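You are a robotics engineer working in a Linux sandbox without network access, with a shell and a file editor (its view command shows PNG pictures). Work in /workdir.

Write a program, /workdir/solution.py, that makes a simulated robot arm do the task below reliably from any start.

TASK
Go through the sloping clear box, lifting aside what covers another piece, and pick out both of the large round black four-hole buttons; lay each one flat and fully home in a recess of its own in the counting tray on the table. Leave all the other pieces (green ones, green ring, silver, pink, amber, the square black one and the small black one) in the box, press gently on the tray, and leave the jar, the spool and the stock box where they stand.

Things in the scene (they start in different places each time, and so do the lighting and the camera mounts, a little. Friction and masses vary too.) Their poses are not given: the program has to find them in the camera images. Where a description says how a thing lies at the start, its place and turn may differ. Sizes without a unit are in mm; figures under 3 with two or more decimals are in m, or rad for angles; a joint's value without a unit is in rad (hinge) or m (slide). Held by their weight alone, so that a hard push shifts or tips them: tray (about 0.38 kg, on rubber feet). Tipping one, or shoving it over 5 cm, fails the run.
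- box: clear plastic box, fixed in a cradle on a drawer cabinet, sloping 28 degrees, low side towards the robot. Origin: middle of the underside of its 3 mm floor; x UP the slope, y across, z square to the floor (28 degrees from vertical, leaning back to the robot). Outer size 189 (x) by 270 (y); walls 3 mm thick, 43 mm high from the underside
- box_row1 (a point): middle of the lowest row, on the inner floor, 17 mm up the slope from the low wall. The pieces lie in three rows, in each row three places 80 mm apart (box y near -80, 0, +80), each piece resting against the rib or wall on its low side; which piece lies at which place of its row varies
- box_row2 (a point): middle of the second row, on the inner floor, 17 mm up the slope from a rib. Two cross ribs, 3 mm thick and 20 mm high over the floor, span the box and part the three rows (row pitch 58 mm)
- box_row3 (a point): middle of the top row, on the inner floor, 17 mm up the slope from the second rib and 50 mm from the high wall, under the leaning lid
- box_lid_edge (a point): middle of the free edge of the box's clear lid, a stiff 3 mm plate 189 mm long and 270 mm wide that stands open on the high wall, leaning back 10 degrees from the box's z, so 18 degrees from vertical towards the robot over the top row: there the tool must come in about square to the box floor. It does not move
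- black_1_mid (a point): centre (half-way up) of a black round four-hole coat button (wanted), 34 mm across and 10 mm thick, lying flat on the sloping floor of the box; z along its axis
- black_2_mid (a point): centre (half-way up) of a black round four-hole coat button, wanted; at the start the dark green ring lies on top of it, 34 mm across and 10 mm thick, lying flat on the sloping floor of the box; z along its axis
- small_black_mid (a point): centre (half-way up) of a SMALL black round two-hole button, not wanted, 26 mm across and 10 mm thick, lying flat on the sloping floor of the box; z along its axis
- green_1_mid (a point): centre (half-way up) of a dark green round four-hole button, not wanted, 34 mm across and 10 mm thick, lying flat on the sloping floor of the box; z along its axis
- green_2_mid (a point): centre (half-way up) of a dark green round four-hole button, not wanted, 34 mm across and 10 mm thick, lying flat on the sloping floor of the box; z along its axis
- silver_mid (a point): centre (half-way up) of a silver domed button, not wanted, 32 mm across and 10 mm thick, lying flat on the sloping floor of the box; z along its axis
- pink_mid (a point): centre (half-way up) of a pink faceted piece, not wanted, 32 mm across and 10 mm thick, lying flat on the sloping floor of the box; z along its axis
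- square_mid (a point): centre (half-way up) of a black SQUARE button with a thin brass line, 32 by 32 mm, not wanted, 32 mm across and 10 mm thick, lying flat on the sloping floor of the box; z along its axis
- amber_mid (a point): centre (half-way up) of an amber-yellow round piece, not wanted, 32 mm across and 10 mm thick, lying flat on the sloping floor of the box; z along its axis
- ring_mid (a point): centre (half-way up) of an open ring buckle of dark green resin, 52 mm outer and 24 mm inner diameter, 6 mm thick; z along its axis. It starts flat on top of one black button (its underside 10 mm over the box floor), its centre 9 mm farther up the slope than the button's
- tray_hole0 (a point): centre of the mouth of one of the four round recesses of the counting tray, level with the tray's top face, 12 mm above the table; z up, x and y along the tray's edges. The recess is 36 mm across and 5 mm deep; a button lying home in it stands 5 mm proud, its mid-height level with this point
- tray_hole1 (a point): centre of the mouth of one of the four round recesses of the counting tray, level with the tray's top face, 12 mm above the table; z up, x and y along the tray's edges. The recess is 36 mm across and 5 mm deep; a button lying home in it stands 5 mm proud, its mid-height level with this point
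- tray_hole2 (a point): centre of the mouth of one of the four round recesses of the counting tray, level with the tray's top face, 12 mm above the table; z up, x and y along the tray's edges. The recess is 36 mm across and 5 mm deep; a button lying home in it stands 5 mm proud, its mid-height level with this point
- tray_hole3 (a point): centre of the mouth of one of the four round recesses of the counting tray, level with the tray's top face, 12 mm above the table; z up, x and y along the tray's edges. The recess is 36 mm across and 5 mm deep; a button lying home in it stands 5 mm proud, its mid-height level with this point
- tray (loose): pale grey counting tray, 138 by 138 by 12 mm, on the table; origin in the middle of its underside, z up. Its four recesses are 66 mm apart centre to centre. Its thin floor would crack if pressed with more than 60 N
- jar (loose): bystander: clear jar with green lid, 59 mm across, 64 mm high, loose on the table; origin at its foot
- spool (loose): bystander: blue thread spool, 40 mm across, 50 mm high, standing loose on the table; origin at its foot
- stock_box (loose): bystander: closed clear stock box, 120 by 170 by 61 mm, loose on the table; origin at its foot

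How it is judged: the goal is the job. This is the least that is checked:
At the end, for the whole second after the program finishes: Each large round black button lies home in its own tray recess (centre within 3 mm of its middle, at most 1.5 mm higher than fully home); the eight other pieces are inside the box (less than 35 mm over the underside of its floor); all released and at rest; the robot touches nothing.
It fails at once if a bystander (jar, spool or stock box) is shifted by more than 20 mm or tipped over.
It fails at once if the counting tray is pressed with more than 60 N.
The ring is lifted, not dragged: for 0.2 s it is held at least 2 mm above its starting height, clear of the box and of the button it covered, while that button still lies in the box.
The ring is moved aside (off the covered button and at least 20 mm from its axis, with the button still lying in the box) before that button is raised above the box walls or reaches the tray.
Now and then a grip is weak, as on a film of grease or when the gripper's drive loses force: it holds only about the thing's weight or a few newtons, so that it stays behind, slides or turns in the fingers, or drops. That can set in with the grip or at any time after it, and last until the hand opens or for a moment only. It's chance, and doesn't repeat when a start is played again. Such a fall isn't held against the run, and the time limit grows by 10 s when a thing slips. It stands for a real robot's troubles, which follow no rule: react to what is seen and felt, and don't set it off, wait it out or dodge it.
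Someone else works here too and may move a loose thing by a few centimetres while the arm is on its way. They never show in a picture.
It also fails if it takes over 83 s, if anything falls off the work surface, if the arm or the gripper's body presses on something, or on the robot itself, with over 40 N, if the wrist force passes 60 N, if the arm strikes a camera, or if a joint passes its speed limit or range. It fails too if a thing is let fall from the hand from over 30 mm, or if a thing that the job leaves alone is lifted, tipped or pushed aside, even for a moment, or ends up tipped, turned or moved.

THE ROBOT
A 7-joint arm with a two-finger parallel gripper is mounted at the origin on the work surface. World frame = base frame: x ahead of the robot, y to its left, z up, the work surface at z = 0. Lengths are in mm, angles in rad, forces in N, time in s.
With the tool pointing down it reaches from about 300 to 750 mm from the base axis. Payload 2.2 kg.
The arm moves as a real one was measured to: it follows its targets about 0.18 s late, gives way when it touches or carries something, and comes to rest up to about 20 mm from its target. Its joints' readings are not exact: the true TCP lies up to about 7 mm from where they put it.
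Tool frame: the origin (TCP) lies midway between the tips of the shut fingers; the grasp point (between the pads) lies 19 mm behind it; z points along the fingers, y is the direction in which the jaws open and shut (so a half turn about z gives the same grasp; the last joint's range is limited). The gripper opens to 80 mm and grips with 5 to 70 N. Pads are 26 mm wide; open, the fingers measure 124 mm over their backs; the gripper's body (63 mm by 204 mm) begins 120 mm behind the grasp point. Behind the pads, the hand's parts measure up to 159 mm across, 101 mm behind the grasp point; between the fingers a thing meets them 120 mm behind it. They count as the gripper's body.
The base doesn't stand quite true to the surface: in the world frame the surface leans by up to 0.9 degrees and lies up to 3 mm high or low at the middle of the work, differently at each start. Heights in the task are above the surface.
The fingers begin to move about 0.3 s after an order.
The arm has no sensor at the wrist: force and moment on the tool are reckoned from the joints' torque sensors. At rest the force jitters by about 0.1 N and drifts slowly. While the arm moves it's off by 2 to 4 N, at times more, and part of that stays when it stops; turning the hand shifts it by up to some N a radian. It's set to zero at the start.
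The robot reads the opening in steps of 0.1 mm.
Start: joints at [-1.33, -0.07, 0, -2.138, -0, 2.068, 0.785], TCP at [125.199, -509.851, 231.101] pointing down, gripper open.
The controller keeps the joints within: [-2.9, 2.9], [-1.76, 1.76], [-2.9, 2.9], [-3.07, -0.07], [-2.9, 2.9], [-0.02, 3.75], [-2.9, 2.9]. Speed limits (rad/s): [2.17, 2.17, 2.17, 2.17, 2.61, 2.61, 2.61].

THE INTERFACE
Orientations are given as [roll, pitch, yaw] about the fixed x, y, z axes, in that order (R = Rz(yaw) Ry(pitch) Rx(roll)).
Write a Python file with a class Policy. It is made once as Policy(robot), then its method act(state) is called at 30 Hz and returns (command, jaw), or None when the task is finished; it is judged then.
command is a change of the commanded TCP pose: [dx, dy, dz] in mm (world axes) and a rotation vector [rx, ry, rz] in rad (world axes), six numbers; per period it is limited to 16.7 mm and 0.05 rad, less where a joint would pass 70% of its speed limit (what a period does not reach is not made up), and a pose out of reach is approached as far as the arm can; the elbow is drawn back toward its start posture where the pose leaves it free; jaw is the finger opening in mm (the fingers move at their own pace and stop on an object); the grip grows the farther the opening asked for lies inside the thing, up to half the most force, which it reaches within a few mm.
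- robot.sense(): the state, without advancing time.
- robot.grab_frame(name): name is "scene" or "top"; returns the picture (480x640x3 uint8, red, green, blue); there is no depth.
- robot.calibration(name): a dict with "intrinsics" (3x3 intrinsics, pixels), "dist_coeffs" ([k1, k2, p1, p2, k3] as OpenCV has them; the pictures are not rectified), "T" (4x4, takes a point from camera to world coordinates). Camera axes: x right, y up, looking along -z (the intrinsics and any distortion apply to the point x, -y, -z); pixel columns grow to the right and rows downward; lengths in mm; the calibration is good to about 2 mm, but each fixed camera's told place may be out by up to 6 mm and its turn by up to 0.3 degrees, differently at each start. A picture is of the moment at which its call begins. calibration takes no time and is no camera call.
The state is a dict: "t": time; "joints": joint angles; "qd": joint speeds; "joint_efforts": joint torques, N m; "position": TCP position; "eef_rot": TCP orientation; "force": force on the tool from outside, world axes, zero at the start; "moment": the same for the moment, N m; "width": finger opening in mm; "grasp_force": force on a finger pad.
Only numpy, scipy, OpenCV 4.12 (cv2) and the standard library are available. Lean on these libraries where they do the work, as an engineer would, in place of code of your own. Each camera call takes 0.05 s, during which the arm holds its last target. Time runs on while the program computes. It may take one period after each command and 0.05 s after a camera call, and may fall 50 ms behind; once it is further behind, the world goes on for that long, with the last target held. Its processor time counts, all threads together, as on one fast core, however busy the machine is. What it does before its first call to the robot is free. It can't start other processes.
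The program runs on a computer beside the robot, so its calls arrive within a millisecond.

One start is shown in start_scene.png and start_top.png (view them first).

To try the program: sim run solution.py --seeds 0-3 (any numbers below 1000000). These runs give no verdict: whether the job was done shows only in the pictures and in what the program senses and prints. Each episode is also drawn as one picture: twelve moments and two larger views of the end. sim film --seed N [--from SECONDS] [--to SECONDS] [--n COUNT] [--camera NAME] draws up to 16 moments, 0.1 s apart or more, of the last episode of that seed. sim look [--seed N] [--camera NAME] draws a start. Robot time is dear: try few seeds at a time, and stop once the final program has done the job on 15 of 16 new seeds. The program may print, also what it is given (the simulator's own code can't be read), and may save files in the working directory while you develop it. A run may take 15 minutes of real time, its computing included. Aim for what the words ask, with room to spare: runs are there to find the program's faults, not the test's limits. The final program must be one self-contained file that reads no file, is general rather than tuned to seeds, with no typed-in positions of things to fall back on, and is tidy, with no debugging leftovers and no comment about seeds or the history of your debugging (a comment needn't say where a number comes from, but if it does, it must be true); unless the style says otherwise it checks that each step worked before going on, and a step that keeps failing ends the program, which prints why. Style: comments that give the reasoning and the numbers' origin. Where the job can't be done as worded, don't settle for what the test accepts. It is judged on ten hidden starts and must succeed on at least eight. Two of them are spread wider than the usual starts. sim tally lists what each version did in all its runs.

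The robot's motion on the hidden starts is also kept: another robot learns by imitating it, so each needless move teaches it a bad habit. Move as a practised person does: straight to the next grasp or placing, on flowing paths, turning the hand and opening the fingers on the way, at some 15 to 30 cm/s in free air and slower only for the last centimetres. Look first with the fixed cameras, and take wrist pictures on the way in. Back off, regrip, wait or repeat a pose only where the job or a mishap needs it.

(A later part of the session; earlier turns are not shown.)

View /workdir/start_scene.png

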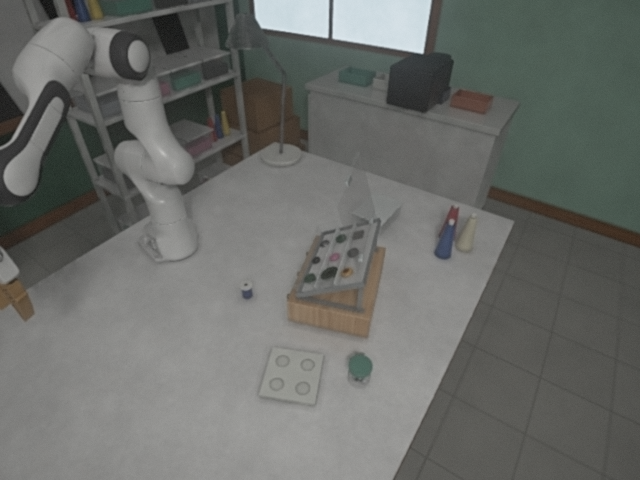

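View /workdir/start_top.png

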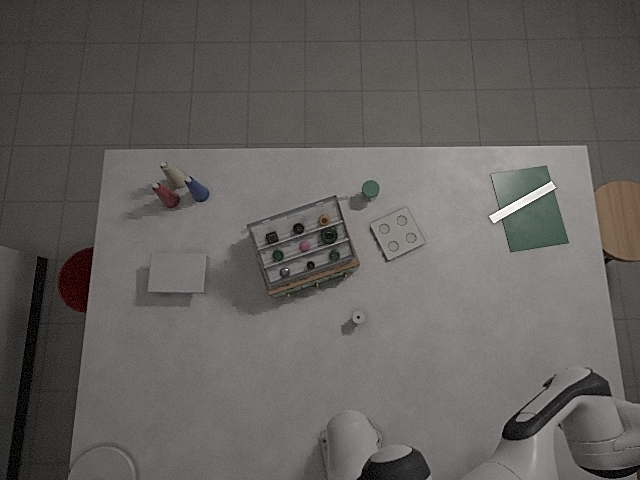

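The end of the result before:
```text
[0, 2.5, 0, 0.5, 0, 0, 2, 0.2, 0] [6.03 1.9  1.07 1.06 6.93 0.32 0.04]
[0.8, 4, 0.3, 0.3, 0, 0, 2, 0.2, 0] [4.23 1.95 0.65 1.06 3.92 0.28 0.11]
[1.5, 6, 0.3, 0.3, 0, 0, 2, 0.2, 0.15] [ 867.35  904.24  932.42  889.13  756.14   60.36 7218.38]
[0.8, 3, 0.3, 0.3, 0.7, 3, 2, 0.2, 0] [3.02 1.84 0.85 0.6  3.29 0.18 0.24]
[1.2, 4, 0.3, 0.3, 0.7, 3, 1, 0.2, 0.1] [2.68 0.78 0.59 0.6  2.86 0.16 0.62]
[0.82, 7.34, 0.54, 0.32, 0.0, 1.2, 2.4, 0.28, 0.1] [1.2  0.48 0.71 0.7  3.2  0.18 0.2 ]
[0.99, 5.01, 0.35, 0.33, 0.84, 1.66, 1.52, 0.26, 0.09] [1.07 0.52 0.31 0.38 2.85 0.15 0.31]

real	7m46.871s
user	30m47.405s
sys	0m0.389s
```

```bash
cd /workdir/dev; cat > vis.py <<'E'
import cv2
import numpy as np
from scipy.optimize import least_squares
from scipy.spatial.transform import Rotation

cv2.setNumThreads(1)

# ---- Geometry from the task description (mm) ----
SLOPE = np.radians(28)
FLOOR = 3.0                              # inner floor over the box origin
ROW_STOPS = (-91.5, -33.5, 24.5)         # box x of the wall or rib that each row rests against
ROW_ENDS = (-36.5, 21.5, 91.5)           # box x of the rib or wall above each row
PLACES = (-80.0, 0.0, 80.0)              # box y of the places in a row
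SIDE_WALL, WALL_TOP = 132.0, 43.0
BUTTON_R, BUTTON_H = 17.0, 10.0
RING_R, RING_H = 26.0, 6.0
TRAY_H, TRAY_HALF = 12.0, 69.0
RECESS_R, RECESS_DEPTH = 18.0, 5.0
RECESSES = 33.0 * np.array([[1, 1, 0], [-1, 1, 0], [-1, -1, 0], [1, -1, 0]])
PAD_HALF = 13.0
# A finger is a wedge: (distance from the tip, thickness), measured in close-up pictures.
FINGER = np.array([[0, 1], [10, 6], [20, 11], [40, 20], [60, 28], [80, 33.5], [123, 39.5]])
UP = np.array([0.0, 0.0, 1.0])


class Failure(Exception):
    """The job cannot go on; the message says why."""


class Frame:
    """A rigid frame in the world."""

    def __init__(self, origin, rpy=(0, 0, 0)):
        self.origin, self.rpy = np.array(origin, float), np.array(rpy, float)
        self.axes = Rotation.from_euler("xyz", rpy).as_matrix()
        self.yaw, self.normal = self.rpy[2], self.axes[:, 2]

    def world(self, local):
        return self.origin + np.asarray(local) @ self.axes.T

    def local(self, world):
        return (np.asarray(world) - self.origin) @ self.axes


class Camera:
    """A calibrated fixed camera, in OpenCV's convention."""

    def __init__(self, calibration):
        self.K = np.array(calibration["intrinsics"], float)
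        self.dist = np.array(calibration["dist_coeffs"], float)
        T = np.array(calibration["T"], float)
        self.place, self.axes = T[:3, 3], T[:3, :3] * [1, -1, -1]

    def project(self, points):
        local = (np.reshape(points, (-1, 3)) - self.place) @ self.axes
        pixels = cv2.projectPoints(local, np.zeros(3), np.zeros(3), self.K, self.dist)[0]
        return pixels.reshape(np.shape(points)[:-1] + (2,))

    def ray(self, pixel):
        x, y = cv2.undistortPoints(np.array([[pixel]], float), self.K, self.dist)[0, 0]
        return unit(self.axes @ [x, y, 1])

    def on_plane(self, pixel, point, normal=UP):
        ray = self.ray(pixel)
        return self.place + ray * ((point - self.place) @ normal) / (ray @ normal)

    def rectify(self, image, frame, half, step):
        """The picture on the xy plane of a frame: columns along x, rows along y, centred."""
        corner = frame.world([-half[0], -half[1], 0]) - self.place
        H = self.axes.T @ np.column_stack([frame.axes[:, :2] * step, corner])
        size = tuple(int(2 * h / step) + 1 for h in half)
        maps = cv2.initUndistortRectifyMap(self.K, self.dist, np.linalg.inv(H), np.eye(3), size, cv2.CV_32FC1)
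        return cv2.remap(image, *maps, cv2.INTER_LINEAR, borderMode=cv2.BORDER_REPLICATE)


def unit(v):
    return v / np.linalg.norm(v, axis=-1, keepdims=True)


def triangulate(cameras, pixels):
    """The point nearest to the cameras' rays, and by how much they miss it."""
    across = [np.eye(3) - np.outer(r, r) for r in (c.ray(p) for c, p in zip(cameras, pixels))]
    point = np.linalg.solve(sum(across), sum(a @ c.place for a, c in zip(across, cameras)))
    return point, max(np.linalg.norm(a @ (point - c.place)) for a, c in zip(across, cameras))


def circle(radius, z=0.0, n=32):
    a = np.linspace(0, 2 * np.pi, n, endpoint=False)
    return np.column_stack([radius * np.cos(a), radius * np.sin(a), np.full(n, z)])


def disc(radius, height):
    """Rim points of a round piece about its centre; its edges are rounded by about 1 mm."""
    return np.vstack([circle(radius, side * (height / 2 - 1)) for side in (-1, 1)])


def sample(feature, pixels):
    pixels = np.asarray(pixels, np.float32)
    values = cv2.remap(feature, pixels.reshape(-1, pixels.shape[-2], 2), None, cv2.INTER_LINEAR,
                       borderMode=cv2.BORDER_REPLICATE)
    return values.reshape(pixels.shape[:-1] + feature.shape[2:])


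def smooth(feature):
    return cv2.GaussianBlur(feature.astype(np.float32), (0, 0), 0.6)


def darkness(image):
    """Log of the weakest colour, negated: high on every piece, and its steps do not depend on the light."""
    return smooth(-np.log(np.minimum(np.minimum(image[..., 0], image[..., 1]), image[..., 2]) + np.float32(40)))


def warmth(image):
    """Red against blue: high on the orange fingers, brass and amber, zero on greys, blind to shadows."""
    red, blue = smooth(image[..., 0]), smooth(image[..., 2])
    return (red - blue) / (red + blue + 20)


def outline(camera, points):
    """Pixels along the silhouette of a convex body, and their outward normals."""
    hull = cv2.convexHull(camera.project(points).astype(np.float32))[:, 0].astype(float)
    hull = np.vstack([hull, hull[:1]])
    along = np.r_[0, np.cumsum(np.linalg.norm(np.diff(hull, axis=0), axis=1))]
    at = np.arange(0, along[-1], 0.7)
    pixels = np.column_stack([np.interp(at, along, hull[:, i]) for i in (0, 1)])
    tangents = unit(np.roll(pixels, -1, 0) - np.roll(pixels, 1, 0))
    return pixels, tangents[:, ::-1] * [1, -1]


def best_shift(score, reach):
    """The picture shift within reach (pixels) that maximises score(shifts), coarse to fine."""
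    best = np.zeros(2)
    for span, step in ((reach, 1.0), (1.0, 0.25), (0.2, 0.05)):
        ticks = np.arange(-span, span + step / 2, step)
        shifts = best + np.stack(np.meshgrid(ticks, ticks), -1).reshape(-1, 2)
        scores = score(shifts[:, None])
        best = shifts[np.argmax(scores)]
    return best, scores.max()


def match_edges(feature, pixels, normals, reach, cap):
    """Shift that lays an outline on a step of the feature (high inside), and the mean step there.

    Steps saturate near cap, so that a whole faint outline beats a short strong edge."""
    def score(shifts):
        step = sample(feature, pixels - normals + shifts) - sample(feature, pixels + normals + shifts)
        return np.tanh(step / cap).mean(-1)
    return best_shift(score, reach)


def sight_disc(camera, dark, centre, axes, radius, height, reach):
    """Pixel of the centre of a dark round piece near the given place, and the quality (0..1) of the match."""
    shift, quality = match_edges(dark, *outline(camera, centre + disc(radius, height) @ axes.T), reach, 0.4)
    return camera.project(centre) + shift, quality


# ---- The box ----

def pink_blobs(image):
    red, green, blue = cv2.split(smooth(image))
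    pinkness = np.minimum(red - green, 2.5 * (blue - green)) / (red + 20)
    _, _, stats, centres = cv2.connectedComponentsWithStats((pinkness > 0.13).astype(np.uint8))
    return [c for c, s in zip(centres[1:], stats[1:]) if 12 < s[cv2.CC_STAT_AREA] < 300]


def rough_box(cameras, images):
    """The box to a few mm. The pink piece, in the middle row, is triangulated; the turn of the box about
    it and its place in the row are those that put nine pieces on dark spots with bright floor between."""
    top, dark = cameras[0], cv2.GaussianBlur(darkness(images[0]), (0, 0), 1.0)
    spots = np.array([[x + BUTTON_R, y, FLOOR + 5] for x in ROW_STOPS for y in PLACES])
    gaps = np.array([[x + BUTTON_R, y, FLOOR] for x in ROW_STOPS for y in (-118, -40, 40, 118)])
    tries = []
    for a in pink_blobs(images[0]):
        for b in pink_blobs(images[1]):
            pink, miss = triangulate(cameras, (a, b))
            if miss < 15 and 30 < pink[2] < 300:
                turns = [Frame(pink, (0, -SLOPE, yaw)) for yaw in np.radians(np.arange(-75, 76, 2))]
                frames = [Frame(t.world(-spot), t.rpy) for t in turns for spot in spots[3:6]]
                shift = a - top.project(pink)
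                values = sample(dark, top.project(np.array([f.world(np.vstack([spots, gaps])) for f in frames])) + shift)
                scores = np.minimum(values[:, :9] - np.median(values[:, 9:], axis=1)[:, None], 0.5).mean(1) - values[:, 9:].std(1)
                tries.append((scores.max(), frames[np.argmax(scores)], shift, b - cameras[1].project(pink)))
    if not tries:
        raise Failure("the box is not to be seen")
    return max(tries, key=lambda t: t[0])


def survey_box(cameras, images):
    score, box, *shifts = rough_box(cameras, images)
    darks = [darkness(i) for i in images]
    top = cameras[0]
    for camera, shift in zip(cameras, shifts):
        camera.K[:2, 2] += shift
    warm = warmth(images[0])
    def mean(feature, row, y, x, radii):
        pts = np.vstack([circle(r, 0, 16) for r in radii]) + [ROW_STOPS[row] + x, y, FLOOR + 9]
        return np.mean(sample(feature, top.project(box.world(pts))))
    f_ring = [mean(darks[0], 1, y, RING_R, (18, 22)) for y in PLACES]
    f_warm = [mean(warm, 2, y, BUTTON_R, (4, 8, 12)) for y in PLACES]
    f_small = [max(sight_disc(top, darks[0], box.world([ROW_STOPS[0] + 13, y, 8]), box.axes, 13, 10, 2)[1],0) -
               sight_disc(top, darks[0], box.world([ROW_STOPS[0] + 16.5, y, 8]), box.axes, 16.5, 10, 2)[1] for y in PLACES]
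    print(np.round(score,2), np.round(f_ring, 2), np.round(f_warm, 2), np.round(f_small, 2))
    size = np.tile([16.5, BUTTON_H], (9, 1))
    size[np.argmax(f_small), 0] = 13
    ring, button = 3 + np.argmax(f_ring), 6 + np.argmin(f_warm)
    size[ring], size[button, 0] = (RING_R, RING_H), BUTTON_R
    local = np.array([[x, y, FLOOR] for x in ROW_STOPS for y in PLACES]) + np.c_[size[:, 0], np.zeros(9), size[:, 1] / 2]
    local[ring, 2] += BUTTON_H
    nominal = local[:, 1].copy()
    for reach in (3, 1):
        seen = np.array([[sight_disc(c, d, box.world(p), box.axes, *s, reach)[0] for p, s in zip(local, size)]
                         for c, d in zip(cameras, darks)])
        def residuals(v):
            points = Frame(v[:3], v[3:6]).world(np.column_stack([local[:, 0], v[6:15], local[:, 2]]))
            misses = [c.project(points) + s - p for c, s, p in zip(cameras, v[15:].reshape(2, 2), seen)]
            return np.r_[np.ravel(misses) / 0.25, v[3] / 0.008, (v[4] + SLOPE) / 0.008, (v[6:15] - nominal) / 8, v[15:] / 3]
        fit = least_squares(residuals, np.r_[box.origin, box.rpy, local[:, 1], np.zeros(4)], loss="soft_l1", x_scale="jac", max_nfev=12)
        v=fit.x
        box, local[:, 1] = Frame(v[:3], v[3:6]), v[6:15]
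        for camera, shift in zip(cameras, v[15:].reshape(2, 2)):
            camera.K[:2, 2] += shift
    print('  ', box.origin.round(1), np.degrees(box.rpy).round(2), (local[:,1]-nominal).round(1), (fit.fun[:36].reshape(2,-1).std(1)*.25).round(2))
    return box, local, size, ring, button


# ---- The tray ----

def groove(image):
    """Thin dark lines, such as the rims of the recesses, as a share of the local brightness."""
    grey = np.log(cv2.cvtColor(image, cv2.COLOR_RGB2GRAY) + np.float32(10))
    return cv2.GaussianBlur(grey, (0, 0), 1.6) - cv2.GaussianBlur(grey, (0, 0), 0.6)


def rough_tray(camera, lines, around, half):
    """The place and turn at which four rings, the recesses' rims, best match the picture."""
    step = 2.0
    flat = np.clip(camera.rectify(lines, Frame(around), half, step), -0.04, 0.04)
    radii = np.hypot(*np.mgrid[-12:13, -12:13]) * step
    kernel = np.exp(-0.5 * ((radii - RECESS_R + 0.5) / 1.5) ** 2)
    rings = cv2.dilate(cv2.filter2D(flat, -1, kernel / kernel.sum()), np.ones((2, 2)))
    rings = cv2.filter2D(flat, -1, kernel / kernel.sum())
    best, pad = (-np.inf,), 24
    padded = np.pad(rings, pad)
    for yaw in np.radians(np.arange(0, 90, 2.5)):
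        offsets = np.round(Frame(np.zeros(3), (0, 0, yaw)).world(RECESSES)[:, :2] / step).astype(int) + pad
        total = sum(padded[y:y + rings.shape[0], x:x + rings.shape[1]] for x, y in offsets)
        _, value, _, where = cv2.minMaxLoc(total)
        if value > best[0]:
            best = value, where, yaw
    return Frame(around + np.r_[np.array(best[1]) * step - half, 0], (0, 0, best[2])), best[0] / 4
E
cat > t1.py <<'E'
import pickle,time,glob
from vis import *
out=[]
for k in range(len(glob.glob('../data/start*.pkl'))):
    d=pickle.load(open(f'../data/start{k}.pkl','rb'));cams=[Camera(d[n+'_cal']) for n in('top','scene')];ims=[d[n][0] for n in('top','scene')]
    t=time.process_time();box,local,size,ring,button=survey_box(cams,ims);t1=time.process_time()
    for c,im in zip(cams,ims):
        tr,q=rough_tray(c,groove(im),np.array([500,0,12.]),(300,600));print('   tray',tr.origin,np.degrees(tr.yaw),round(q,4))
    print('   time',round(t1-t,3),round(time.process_time()-t1,3))
    for c,im in zip(cams,ims):
        o=c.project(box.origin).astype(int)-[60,60];z=cv2.resize(im[o[1]:o[1]+120,o[0]:o[0]+120],None,fx=4,fy=4,interpolation=cv2.INTER_CUBIC);z=cv2.convertScaleAbs(z,alpha=1.3)
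        for i,(p,s) in enumerate(zip(local,size)):
            px,_=outline(c,box.world(p+disc(*s)))
            for u in (px[::2]-o+.5)*4-.5: cv2.circle(z,tuple(np.round(u).astype(int)),0,(255,0,0) if i in(ring,button) else (0,0,255),2)
        out.append(z)
cv2.imwrite('f.png',np.vstack([np.hstack(out[i:i+4]) for i in range(0,16,4)])[...,::-1])
E
python3 t1.py
```

View /workdir/dev/f.png

```text
0.43 [-5.1  -4.99 -4.63] [0.02 0.25 0.1 ] [ 0.29 -0.24 -0.47]
   [609.  114.1 141.2] [ 1.300e-01 -2.839e+01  2.000e-02] [ 2.5  1.1  0.4 -1.7  0.  -5.3  0.4 -2.3  4.7] [0.67 1.16]
   tray [ 512. -168.   12.] 10.0 0.0275
   tray [ 522. -174.   12.] 12.5 0.0245
   time 0.073 0.044
0.45 [-5.   -5.14 -4.51] [0.28 0.13 0.02] [ 0.26 -0.12 -0.29]
   [600.6 176.8 125.2] [ -0.12 -28.25  23.81] [-1.4  1.6  2.8 -0.3 -0.7  1.7 -3.4 -1.5  1.1] [0.29 0.38]
   tray [ 474. -170.   12.] 85.0 0.0294
   tray [ 490. -186.   12.] 85.0 0.0283
   time 0.072 0.042
0.46 [-4.93 -4.88 -4.43] [0.13 0.03 0.24] [ 0.3  -0.19 -0.16]
   [603.5 115.1 152. ] [  0.16 -28.24   2.18] [ 2.5  2.4 -0.3 -3.2  1.4 -5.5  1.4  2.1 -1.7] [0.6  0.61]
   tray [ 544. -220.   12.] 67.5 0.0281
   tray [ 544. -214.   12.] 67.5 0.0197
   time 0.059 0.039
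Traceback (most recent call last):
  File "/workdir/dev/t1.py", line 6, in <module>
    t=time.process_time();box,local,size,ring,button=survey_box(cams,ims);t1=time.process_time()
                                                     ~~~~~~~~~~^^^^^^^^^^
  File "/workdir/dev/vis.py", line 189, in survey_box
    score, box, *shifts = rough_box(cameras, images)
                          ~~~~~~~~~^^^^^^^^^^^^^^^^^
  File "/workdir/dev/vis.py", line 184, in rough_box
    raise Failure("the box is not to be seen")
vis.Failure: the box is not to be seen
```

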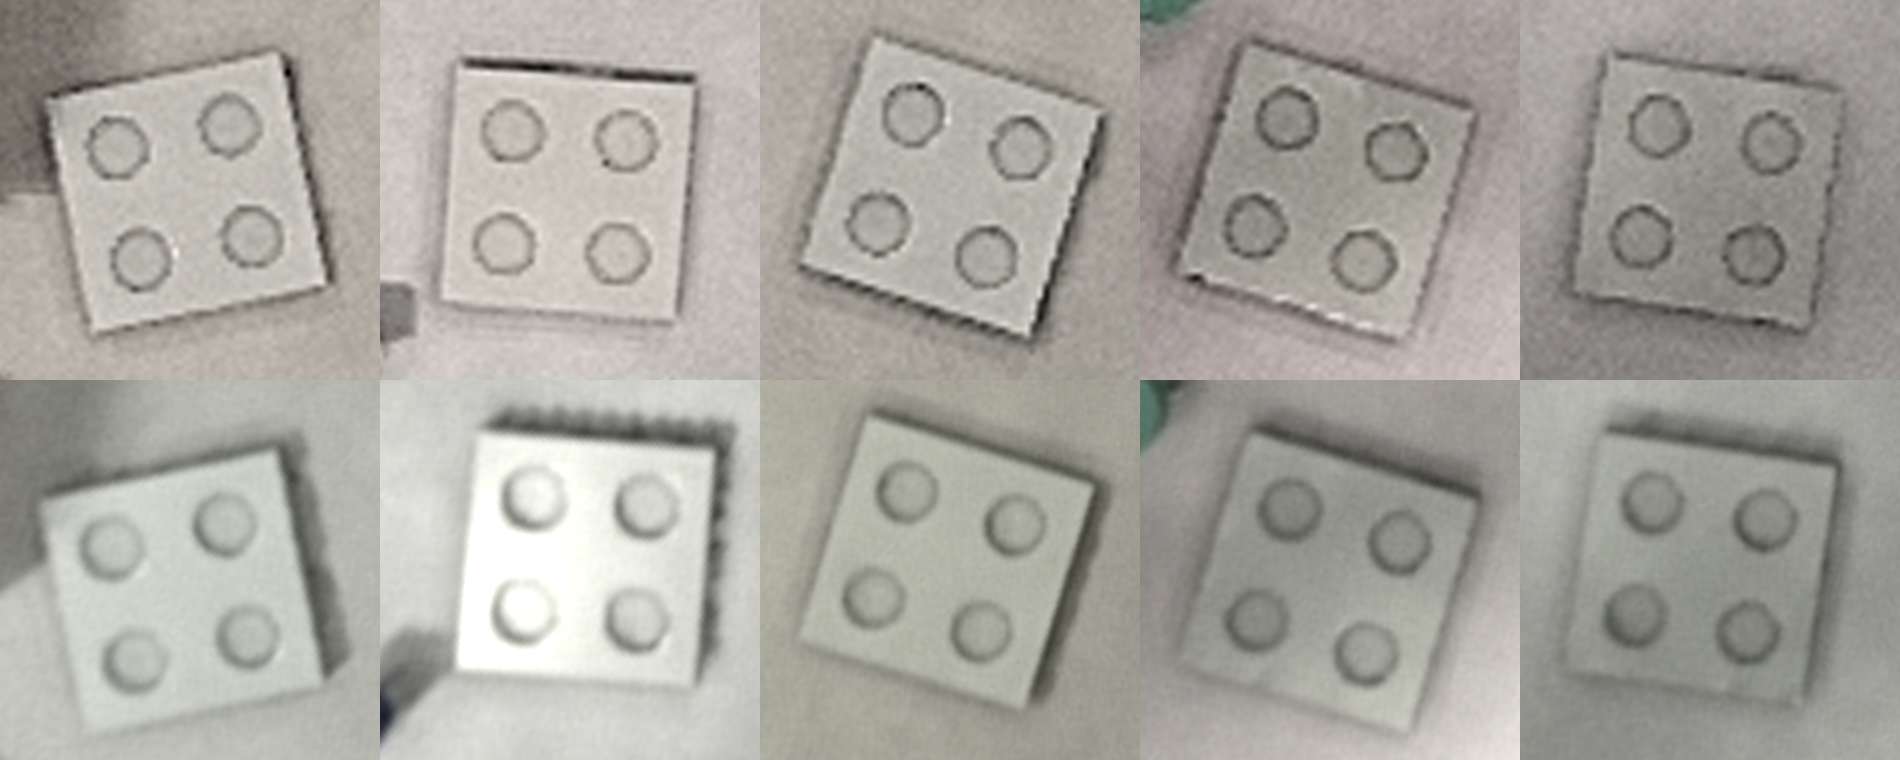

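```bash
cd /workdir/dev; python3 - <<'E'
import re
s=open('vis.py').read()
a=s.index('def pink_blobs');b=s.index('def rough_box')
s=s[:a]+'''def pink_blobs(image):
    """Centres of the spots in which green falls short of both red and blue, whatever the tint of the light."""
    logs = np.log(cv2.GaussianBlur(image, (0, 0), 1.2) + np.float32(20))
    red, green, blue = cv2.split(logs - np.median(logs[200::8, 160:480:8], axis=(0, 1)))
    pinkness = np.minimum(red - green, 2.5 * (blue - green))
    _, lab, stats, centres = cv2.connectedComponentsWithStats((pinkness > 0.1).astype(np.uint8))
    print([(s[4],round(float(pinkness[lab==i].max()),2)) for i,s in enumerate(stats) if i and s[4]>8])
    return [c for c, s in zip(centres[1:], stats[1:]) if 8 < s[cv2.CC_STAT_AREA] < 400]


'''+s[b:]
open('vis.py','w').write(s.replace('(s[4],','(int(s[4]),'))
E
python3 t1.py
```

View /workdir/dev/f.png

```text
[(177, 0.19), (103, 0.31), (986, 0.3)]
[(47, 0.26), (135, 0.22), (49, 0.23), (264, 0.2), (60, 0.21)]
[(47, 0.26), (135, 0.22), (49, 0.23), (264, 0.2), (60, 0.21)]
0.43 [-5.1  -5.   -4.63] [0.02 0.25 0.1 ] [ 0.29 -0.24 -0.47]
   [606.7 114.9 144. ] [ 2.000e-02 -2.827e+01  5.000e-02] [ 2.1  1.9 -0.3  2.1 -0.5 -5.1 -0.1 -2.   4.2] [0.67 1.07]
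   tray [ 510. -168.   12.] 10.0 0.0266
   tray [ 518. -172.   12.] 12.5 0.0247
   time 0.075 0.04
[(95, 0.13), (97, 0.31), (772, 0.27)]
[(84, 0.31), (96, 0.2), (23, 0.2), (193, 0.17), (12, 0.14), (59, 0.22)]
[(84, 0.31), (96, 0.2), (23, 0.2), (193, 0.17), (12, 0.14), (59, 0.22)]
0.46 [-5.   -5.14 -4.55] [0.26 0.12 0.02] [ 0.27 -0.13  0.04]
   [598.9 174.6 126.9] [ -0.15 -28.21  23.91] [-1.2  1.4  2.7  0.1 -0.7  1.6 -3.2 -1.5  0.8] [0.3  0.37]
   tray [ 472. -172.   12.] 85.0 0.0288
   tray [ 488. -188.   12.] 85.0 0.029
   time 0.077 0.039
[(13, 0.11), (100, 0.32), (19, 0.11), (124, 0.21), (122, 0.11), (19, 0.12), (37, 0.11), (24, 0.18)]
[(54, 0.26), (172, 0.25), (43, 0.26), (327, 0.23), (14, 0.17), (57, 0.23)]
[(54, 0.26), (172, 0.25), (43, 0.26), (327, 0.23), (14, 0.17), (57, 0.23)]
[(54, 0.26), (172, 0.25), (43, 0.26), (327, 0.23), (14, 0.17), (57, 0.23)]
[(54, 0.26), (172, 0.25), (43, 0.26), (327, 0.23), (14, 0.17), (57, 0.23)]
[(54, 0.26), (172, 0.25), (43, 0.26), (327, 0.23), (14, 0.17), (57, 0.23)]
[(54, 0.26), (172, 0.25), (43, 0.26), (327, 0.23), (14, 0.17), (57, 0.23)]
[(54, 0.26), (172, 0.25), (43, 0.26), (327, 0.23), (14, 0.17), (57, 0.23)]
[(54, 0.26), (172, 0.25), (43, 0.26), (327, 0.23), (14, 0.17), (57, 0.23)]
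0.46 [-4.94 -4.89 -4.44] [0.13 0.03 0.24] [ 0.3  -0.19 -0.16]
   [598.6 113.9 152.2] [  0.26 -28.13   2.22] [ 2.5  2.6 -0.7 -3.2  1.4 -5.   1.4  2.  -1.6] [0.57 0.61]
   tray [ 540. -220.   12.] 67.5 0.0279
   tray [ 540. -216.   12.] 67.5 0.0199
   time 0.104 0.04
[(82, 0.16), (1004, 0.29), (105, 0.33)]
[(76, 0.3), (123, 0.24), (408, 0.3), (17, 0.15), (14, 0.13)]
[(76, 0.3), (123, 0.24), (408, 0.3), (17, 0.15), (14, 0.13)]
0.41 [-4.78 -4.3  -4.84] [0.27 0.12 0.02] [-0.26 -0.19  0.32]
   [565.2 120.1 132.9] [  0.09 -28.6   14.77] [-0.8  0.8  1.2 -0.2  0.1  0.4 -1.6 -1.6  1.8] [0.25 0.39]
   tray [ 526. -370.   12.] 72.5 0.0281
   tray [ 540. -382.   12.] 72.5 0.0215
   time 0.073 0.039
[(141, 0.15), (78, 0.26), (575, 0.26)]
[(51, 0.26), (139, 0.16), (10, 0.15), (117, 0.13), (58, 0.2)]
[(51, 0.26), (139, 0.16), (10, 0.15), (117, 0.13), (58, 0.2)]
0.41 [-5.23 -5.17 -4.78] [0.03 0.15 0.08] [-0.48  0.38 -0.21]
   [628.  146.1 133.9] [ -0.11 -27.46   1.79] [ 0.6  0.4  0.7 -2.2  2.  -1.9  0.3 -1.2  1.2] [0.24 0.76]
   tray [ 574. -234.   12.] 72.5 0.0276
   tray [ 586. -246.   12.] 72.5 0.0243
   time 0.072 0.039
[(22, 0.13), (97, 0.31), (15, 0.18), (19, 0.17), (17, 0.18), (62, 0.2), (138, 0.27), (85, 0.11), (18, 0.11), (21, 0.11)]
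[(60, 0.32), (95, 0.23), (53, 0.28), (285, 0.21), (10, 0.12), (34, 0.17)]
[(60, 0.32), (95, 0.23), (53, 0.28), (285, 0.21), (10, 0.12), (34, 0.17)]
[(60, 0.32), (95, 0.23), (53, 0.28), (285, 0.21), (10, 0.12), (34, 0.17)]
[(60, 0.32), (95, 0.23), (53, 0.28), (285, 0.21), (10, 0.12), (34, 0.17)]
[(60, 0.32), (95, 0.23), (53, 0.28), (285, 0.21), (10, 0.12), (34, 0.17)]
[(60, 0.32), (95, 0.23), (53, 0.28), (285, 0.21), (10, 0.12), (34, 0.17)]
[(60, 0.32), (95, 0.23), (53, 0.28), (285, 0.21), (10, 0.12), (34, 0.17)]
[(60, 0.32), (95, 0.23), (53, 0.28), (285, 0.21), (10, 0.12), (34, 0.17)]
[(60, 0.32), (95, 0.23), (53, 0.28), (285, 0.21), (10, 0.12), (34, 0.17)]
[(60, 0.32), (95, 0.23), (53, 0.28), (285, 0.21), (10, 0.12), (34, 0.17)]
0.46 [-4.91 -4.43 -5.04] [0.11 0.27 0.02] [-0.3   0.22 -0.07]
   [625.3 148.7 142.9] [ -0.04 -27.91   6.94] [ 1.6 -0.   2.5 -2.7 -2.1  1.8  1.5 -2.3 -0.3] [0.27 0.67]
   tray [ 396. -306.   12.] 65.0 0.0248
   tray [ 406. -312.   12.] 65.0 0.0208
   time 0.104 0.039
[(95, 0.25), (15, 0.14), (11, 0.13), (155, 0.21), (61, 0.15), (58, 0.19), (11, 0.18)]
[(71, 0.25), (96, 0.18), (31, 0.2), (240, 0.19), (31, 0.14), (59, 0.18)]
[(71, 0.25), (96, 0.18), (31, 0.2), (240, 0.19), (31, 0.14), (59, 0.18)]
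[(71, 0.25), (96, 0.18), (31, 0.2), (240, 0.19), (31, 0.14), (59, 0.18)]
[(71, 0.25), (96, 0.18), (31, 0.2), (240, 0.19), (31, 0.14), (59, 0.18)]
[(71, 0.25), (96, 0.18), (31, 0.2), (240, 0.19), (31, 0.14), (59, 0.18)]
[(71, 0.25), (96, 0.18), (31, 0.2), (240, 0.19), (31, 0.14), (59, 0.18)]
[(71, 0.25), (96, 0.18), (31, 0.2), (240, 0.19), (31, 0.14), (59, 0.18)]
0.35 [-4.73 -5.18 -5.08] [0.02 0.15 0.07] [-0.15  0.2  -0.35]
   [608.6 112.3 144.6] [ -0.27 -27.81   9.66] [-1.3  1.8  1.5  0.3 -1.5  1.   2.1 -0.4 -3.9] [0.33 0.46]
   tray [ 608. -256.   12.] 82.5 0.0275
   tray [ 612. -256.   12.] 82.5 0.0232
   time 0.097 0.039
[(176, 0.15), (955, 0.29), (13, 0.16), (103, 0.31)]
[(64, 0.31), (63, 0.18), (365, 0.26), (43, 0.2)]
[(64, 0.31), (63, 0.18), (365, 0.26), (43, 0.2)]
[(64, 0.31), (63, 0.18), (365, 0.26), (43, 0.2)]
0.36 [-4.68 -4.8  -4.28] [0.12 0.01 0.26] [ 0.31 -0.24 -0.26]
   [597.6 174.7 139. ] [  0.16 -28.24   5.43] [ 1.4 -0.6  0.5 -0.2 -1.2  0.4  0.3  0.7 -1.3] [0.21 0.31]
   tray [ 562. -184.   12.] 17.5 0.0274
   tray [ 572. -198.   12.] 17.5 0.0241
   time 0.069 0.038
```

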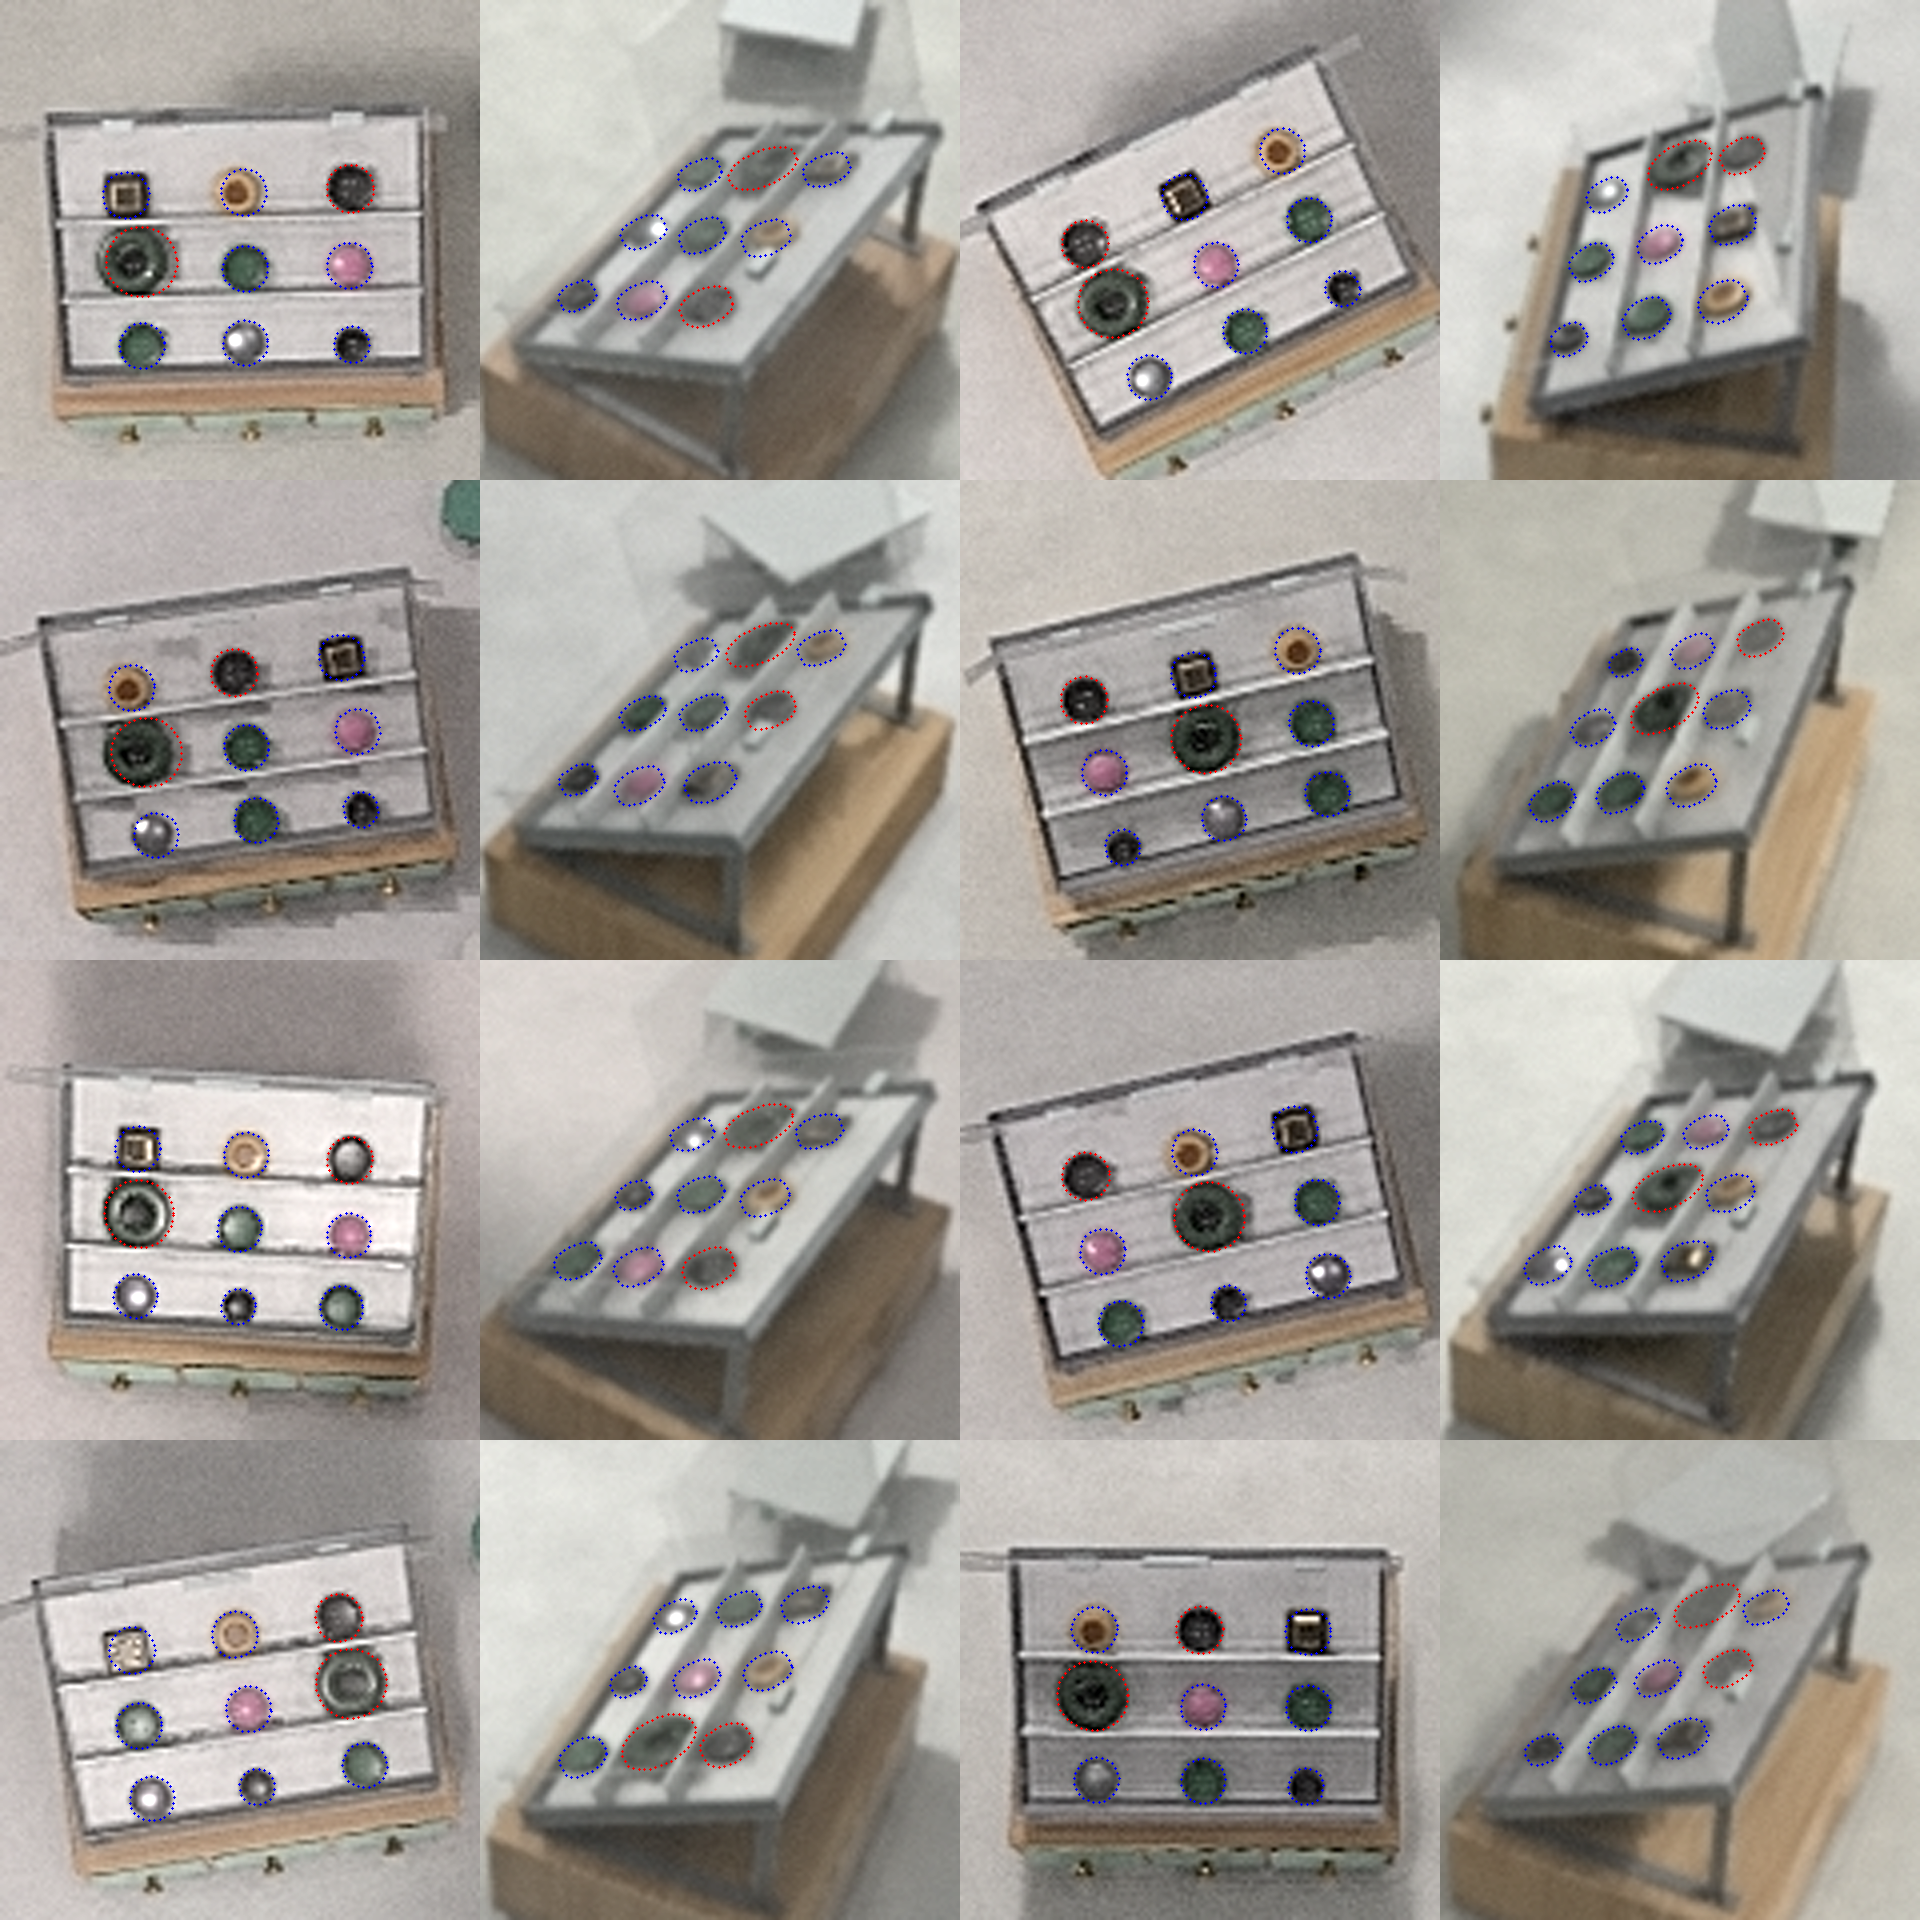

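```bash
cd /workdir/dev; cat > t2.py <<'E'
import pickle,glob,re,io,contextlib,numpy as np
src=open('vis.py').read()
for off,cap,dl,sg in((40,.4,1,.6),(40,1,1,.6),(10,1,1,.6),(10,3,1,.6),(10,1,.6,.6),(10,3,.6,.5),(0,3,1,.5),(10,3,1.4,.6)):
    s=src.replace('np.float32(40)','np.float32(%d+1)'%off).replace('reach, 0.4)','reach, %g)'%cap).replace('pixels - normals','pixels - %g*normals'%dl).replace('pixels + normals','pixels + %g*normals'%dl).replace('(0, 0), 0.6)\n\n\ndef dark','(0, 0), %g)\n\n\ndef dark'%sg).replace("    return box, local, size, ring, button","    return fit.fun[:36].reshape(2,9,2)*.25,ring,button,local")
    g={};exec(s,g);R=[];ry=[]
    for k in range(8):
        d=pickle.load(open(f'../data/start{k}.pkl','rb'));cams=[g['Camera'](d[n+'_cal']) for n in('top','scene')];ims=[d[n][0] for n in('top','scene')]
        with contextlib.redirect_stdout(io.StringIO()): r,ring,b,l=g['survey_box'](cams,ims)
        R.append(np.linalg.norm(r,axis=2));ry.append(R[-1][:,ring].max())
    R=np.array(R);print(off,cap,dl,sg,np.median(R,axis=(0,2)).round(2),np.sqrt((R**2).mean((0,2))).round(2),np.round(ry,1))
E
python3 t2.py
```

```text
40 0.4 1 0.6 [0.26 0.43] [0.57 0.89] [2.6 1.3 1.9 0.7 1.  0.9 1.2 0.8]
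40 1 1 0.6 [0.25 0.47] [0.54 0.88] [2.1 1.3 1.9 0.7 1.1 0.8 1.1 0.6]
10 1 1 0.6 [0.23 0.48] [0.6  0.88] [2.4 1.4 2.1 0.7 0.8 0.8 0.9 1. ]
10 3 1 0.6 [0.23 0.45] [0.54 0.9 ] [2.1 1.2 1.8 0.6 0.9 0.8 1.  0.6]
10 1 0.6 0.6 [0.24 0.42] [0.54 0.82] [2.3 1.4 2.  0.4 1.3 0.6 1.  0.4]
10 3 0.6 0.5 [0.25 0.38] [0.51 0.76] [2.  1.3 2.  0.3 1.  0.6 1.  0.4]
0 3 1 0.5 [0.27 0.43] [0.54 0.91] [1.9 1.4 2.1 0.4 1.  0.8 1.  1.1]
10 3 1.4 0.6 [0.3  0.51] [0.58 0.91] [1.6 1.2 2.  0.5 0.7 0.7 1.1 0.8]
```

```bash
cd /workdir/dev; sed -i 's/np.float32(40)/np.float32(10)/; s/reach, 0.4)/reach, 1.5)/; s/pixels - normals/pixels - 0.7 * normals/; s/pixels + normals/pixels + 0.7 * normals/; /print(\[(int/d' vis.py; cat > t3.py <<'E'
import pickle,time,glob
from vis import *
out=[[],[],[]]
for k in (0,1,2,4,5):
    d=pickle.load(open(f'../data/start{k}.pkl','rb'));cams=[Camera(d[n+'_cal']) for n in('top','scene')];ims=[d[n][0] for n in('top','scene')]
    box,local,size,ring,button=survey_box(cams,ims)
    for j,(c,im) in enumerate(zip(cams,ims)):
        p=box.world(local[ring]);o=c.project(p).astype(int)-[19,19];z=cv2.resize(im[o[1]:o[1]+38,o[0]:o[0]+38],None,fx=10,fy=10,interpolation=0);z=cv2.convertScaleAbs(z,alpha=1.6)
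        px,_=outline(c,box.world(local[ring]+disc(*size[ring])));s=sight_disc(c,darkness(im),p,box.axes,*size[ring],3)[0]-c.project(p)
        for u in (px[::2]+s-o+.5)*10-.5: cv2.circle(z,tuple(np.round(u).astype(int)),0,(255,0,0),2)
        for u in (px[::2]-o+.5)*10-.5: cv2.circle(z,tuple(np.round(u).astype(int)),0,(0,0,255),2)
        out[j].append(z)
cv2.imwrite('f.png',np.vstack([np.hstack(r) for r in out[:2]])[...,::-1])
E
python3 t3.py
```

View /workdir/dev/f.png

```text
0.44 [-4.89 -4.75 -4.24] [0.02 0.25 0.1 ] [ 0.17 -0.09 -0.17]
   [602.2 121.2 150.9] [  0.   -29.42  -0.18] [ 2.   0.3 -0.3  2.3 -0.3 -4.3 -0.1 -3.9  4. ] [0.58 1.08]
0.47 [-4.75 -4.94 -4.08] [0.28 0.13 0.03] [ 0.16 -0.06 -0.11]
   [600.  175.7 134.4] [ -0.16 -28.01  23.97] [-1.3  1.2  2.7  0.6 -0.5  1.6 -4.3 -1.3  1. ] [0.28 0.42]
0.46 [-4.69 -4.61 -3.95] [0.13 0.03 0.24] [ 0.2  -0.09 -0.06]
   [596.7 111.2 151.4] [  0.18 -27.94   2.14] [ 1.9  2.4 -0.6 -4.6  1.4 -4.6  1.6  1.8 -0.2] [0.64 0.65]
0.44 [-5.05 -4.97 -4.44] [0.03 0.15 0.08] [-0.21  0.23 -0.08]
   [632.6 138.7 141.5] [ -0.24 -27.44   1.96] [ 1.2  0.3  0.5 -1.9  2.  -2.9  0.8 -0.7  0.5] [0.29 0.58]
0.47 [-4.64 -3.96 -4.82] [0.11 0.27 0.02] [-0.13  0.16 -0.05]
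   [623.2 146.7 137.5] [ 1.000e-02 -2.771e+01  7.040e+00] [ 1.2 -0.1  2.2 -2.6 -2.3  2.5  1.  -2.1  0.1] [0.21 0.69]
```

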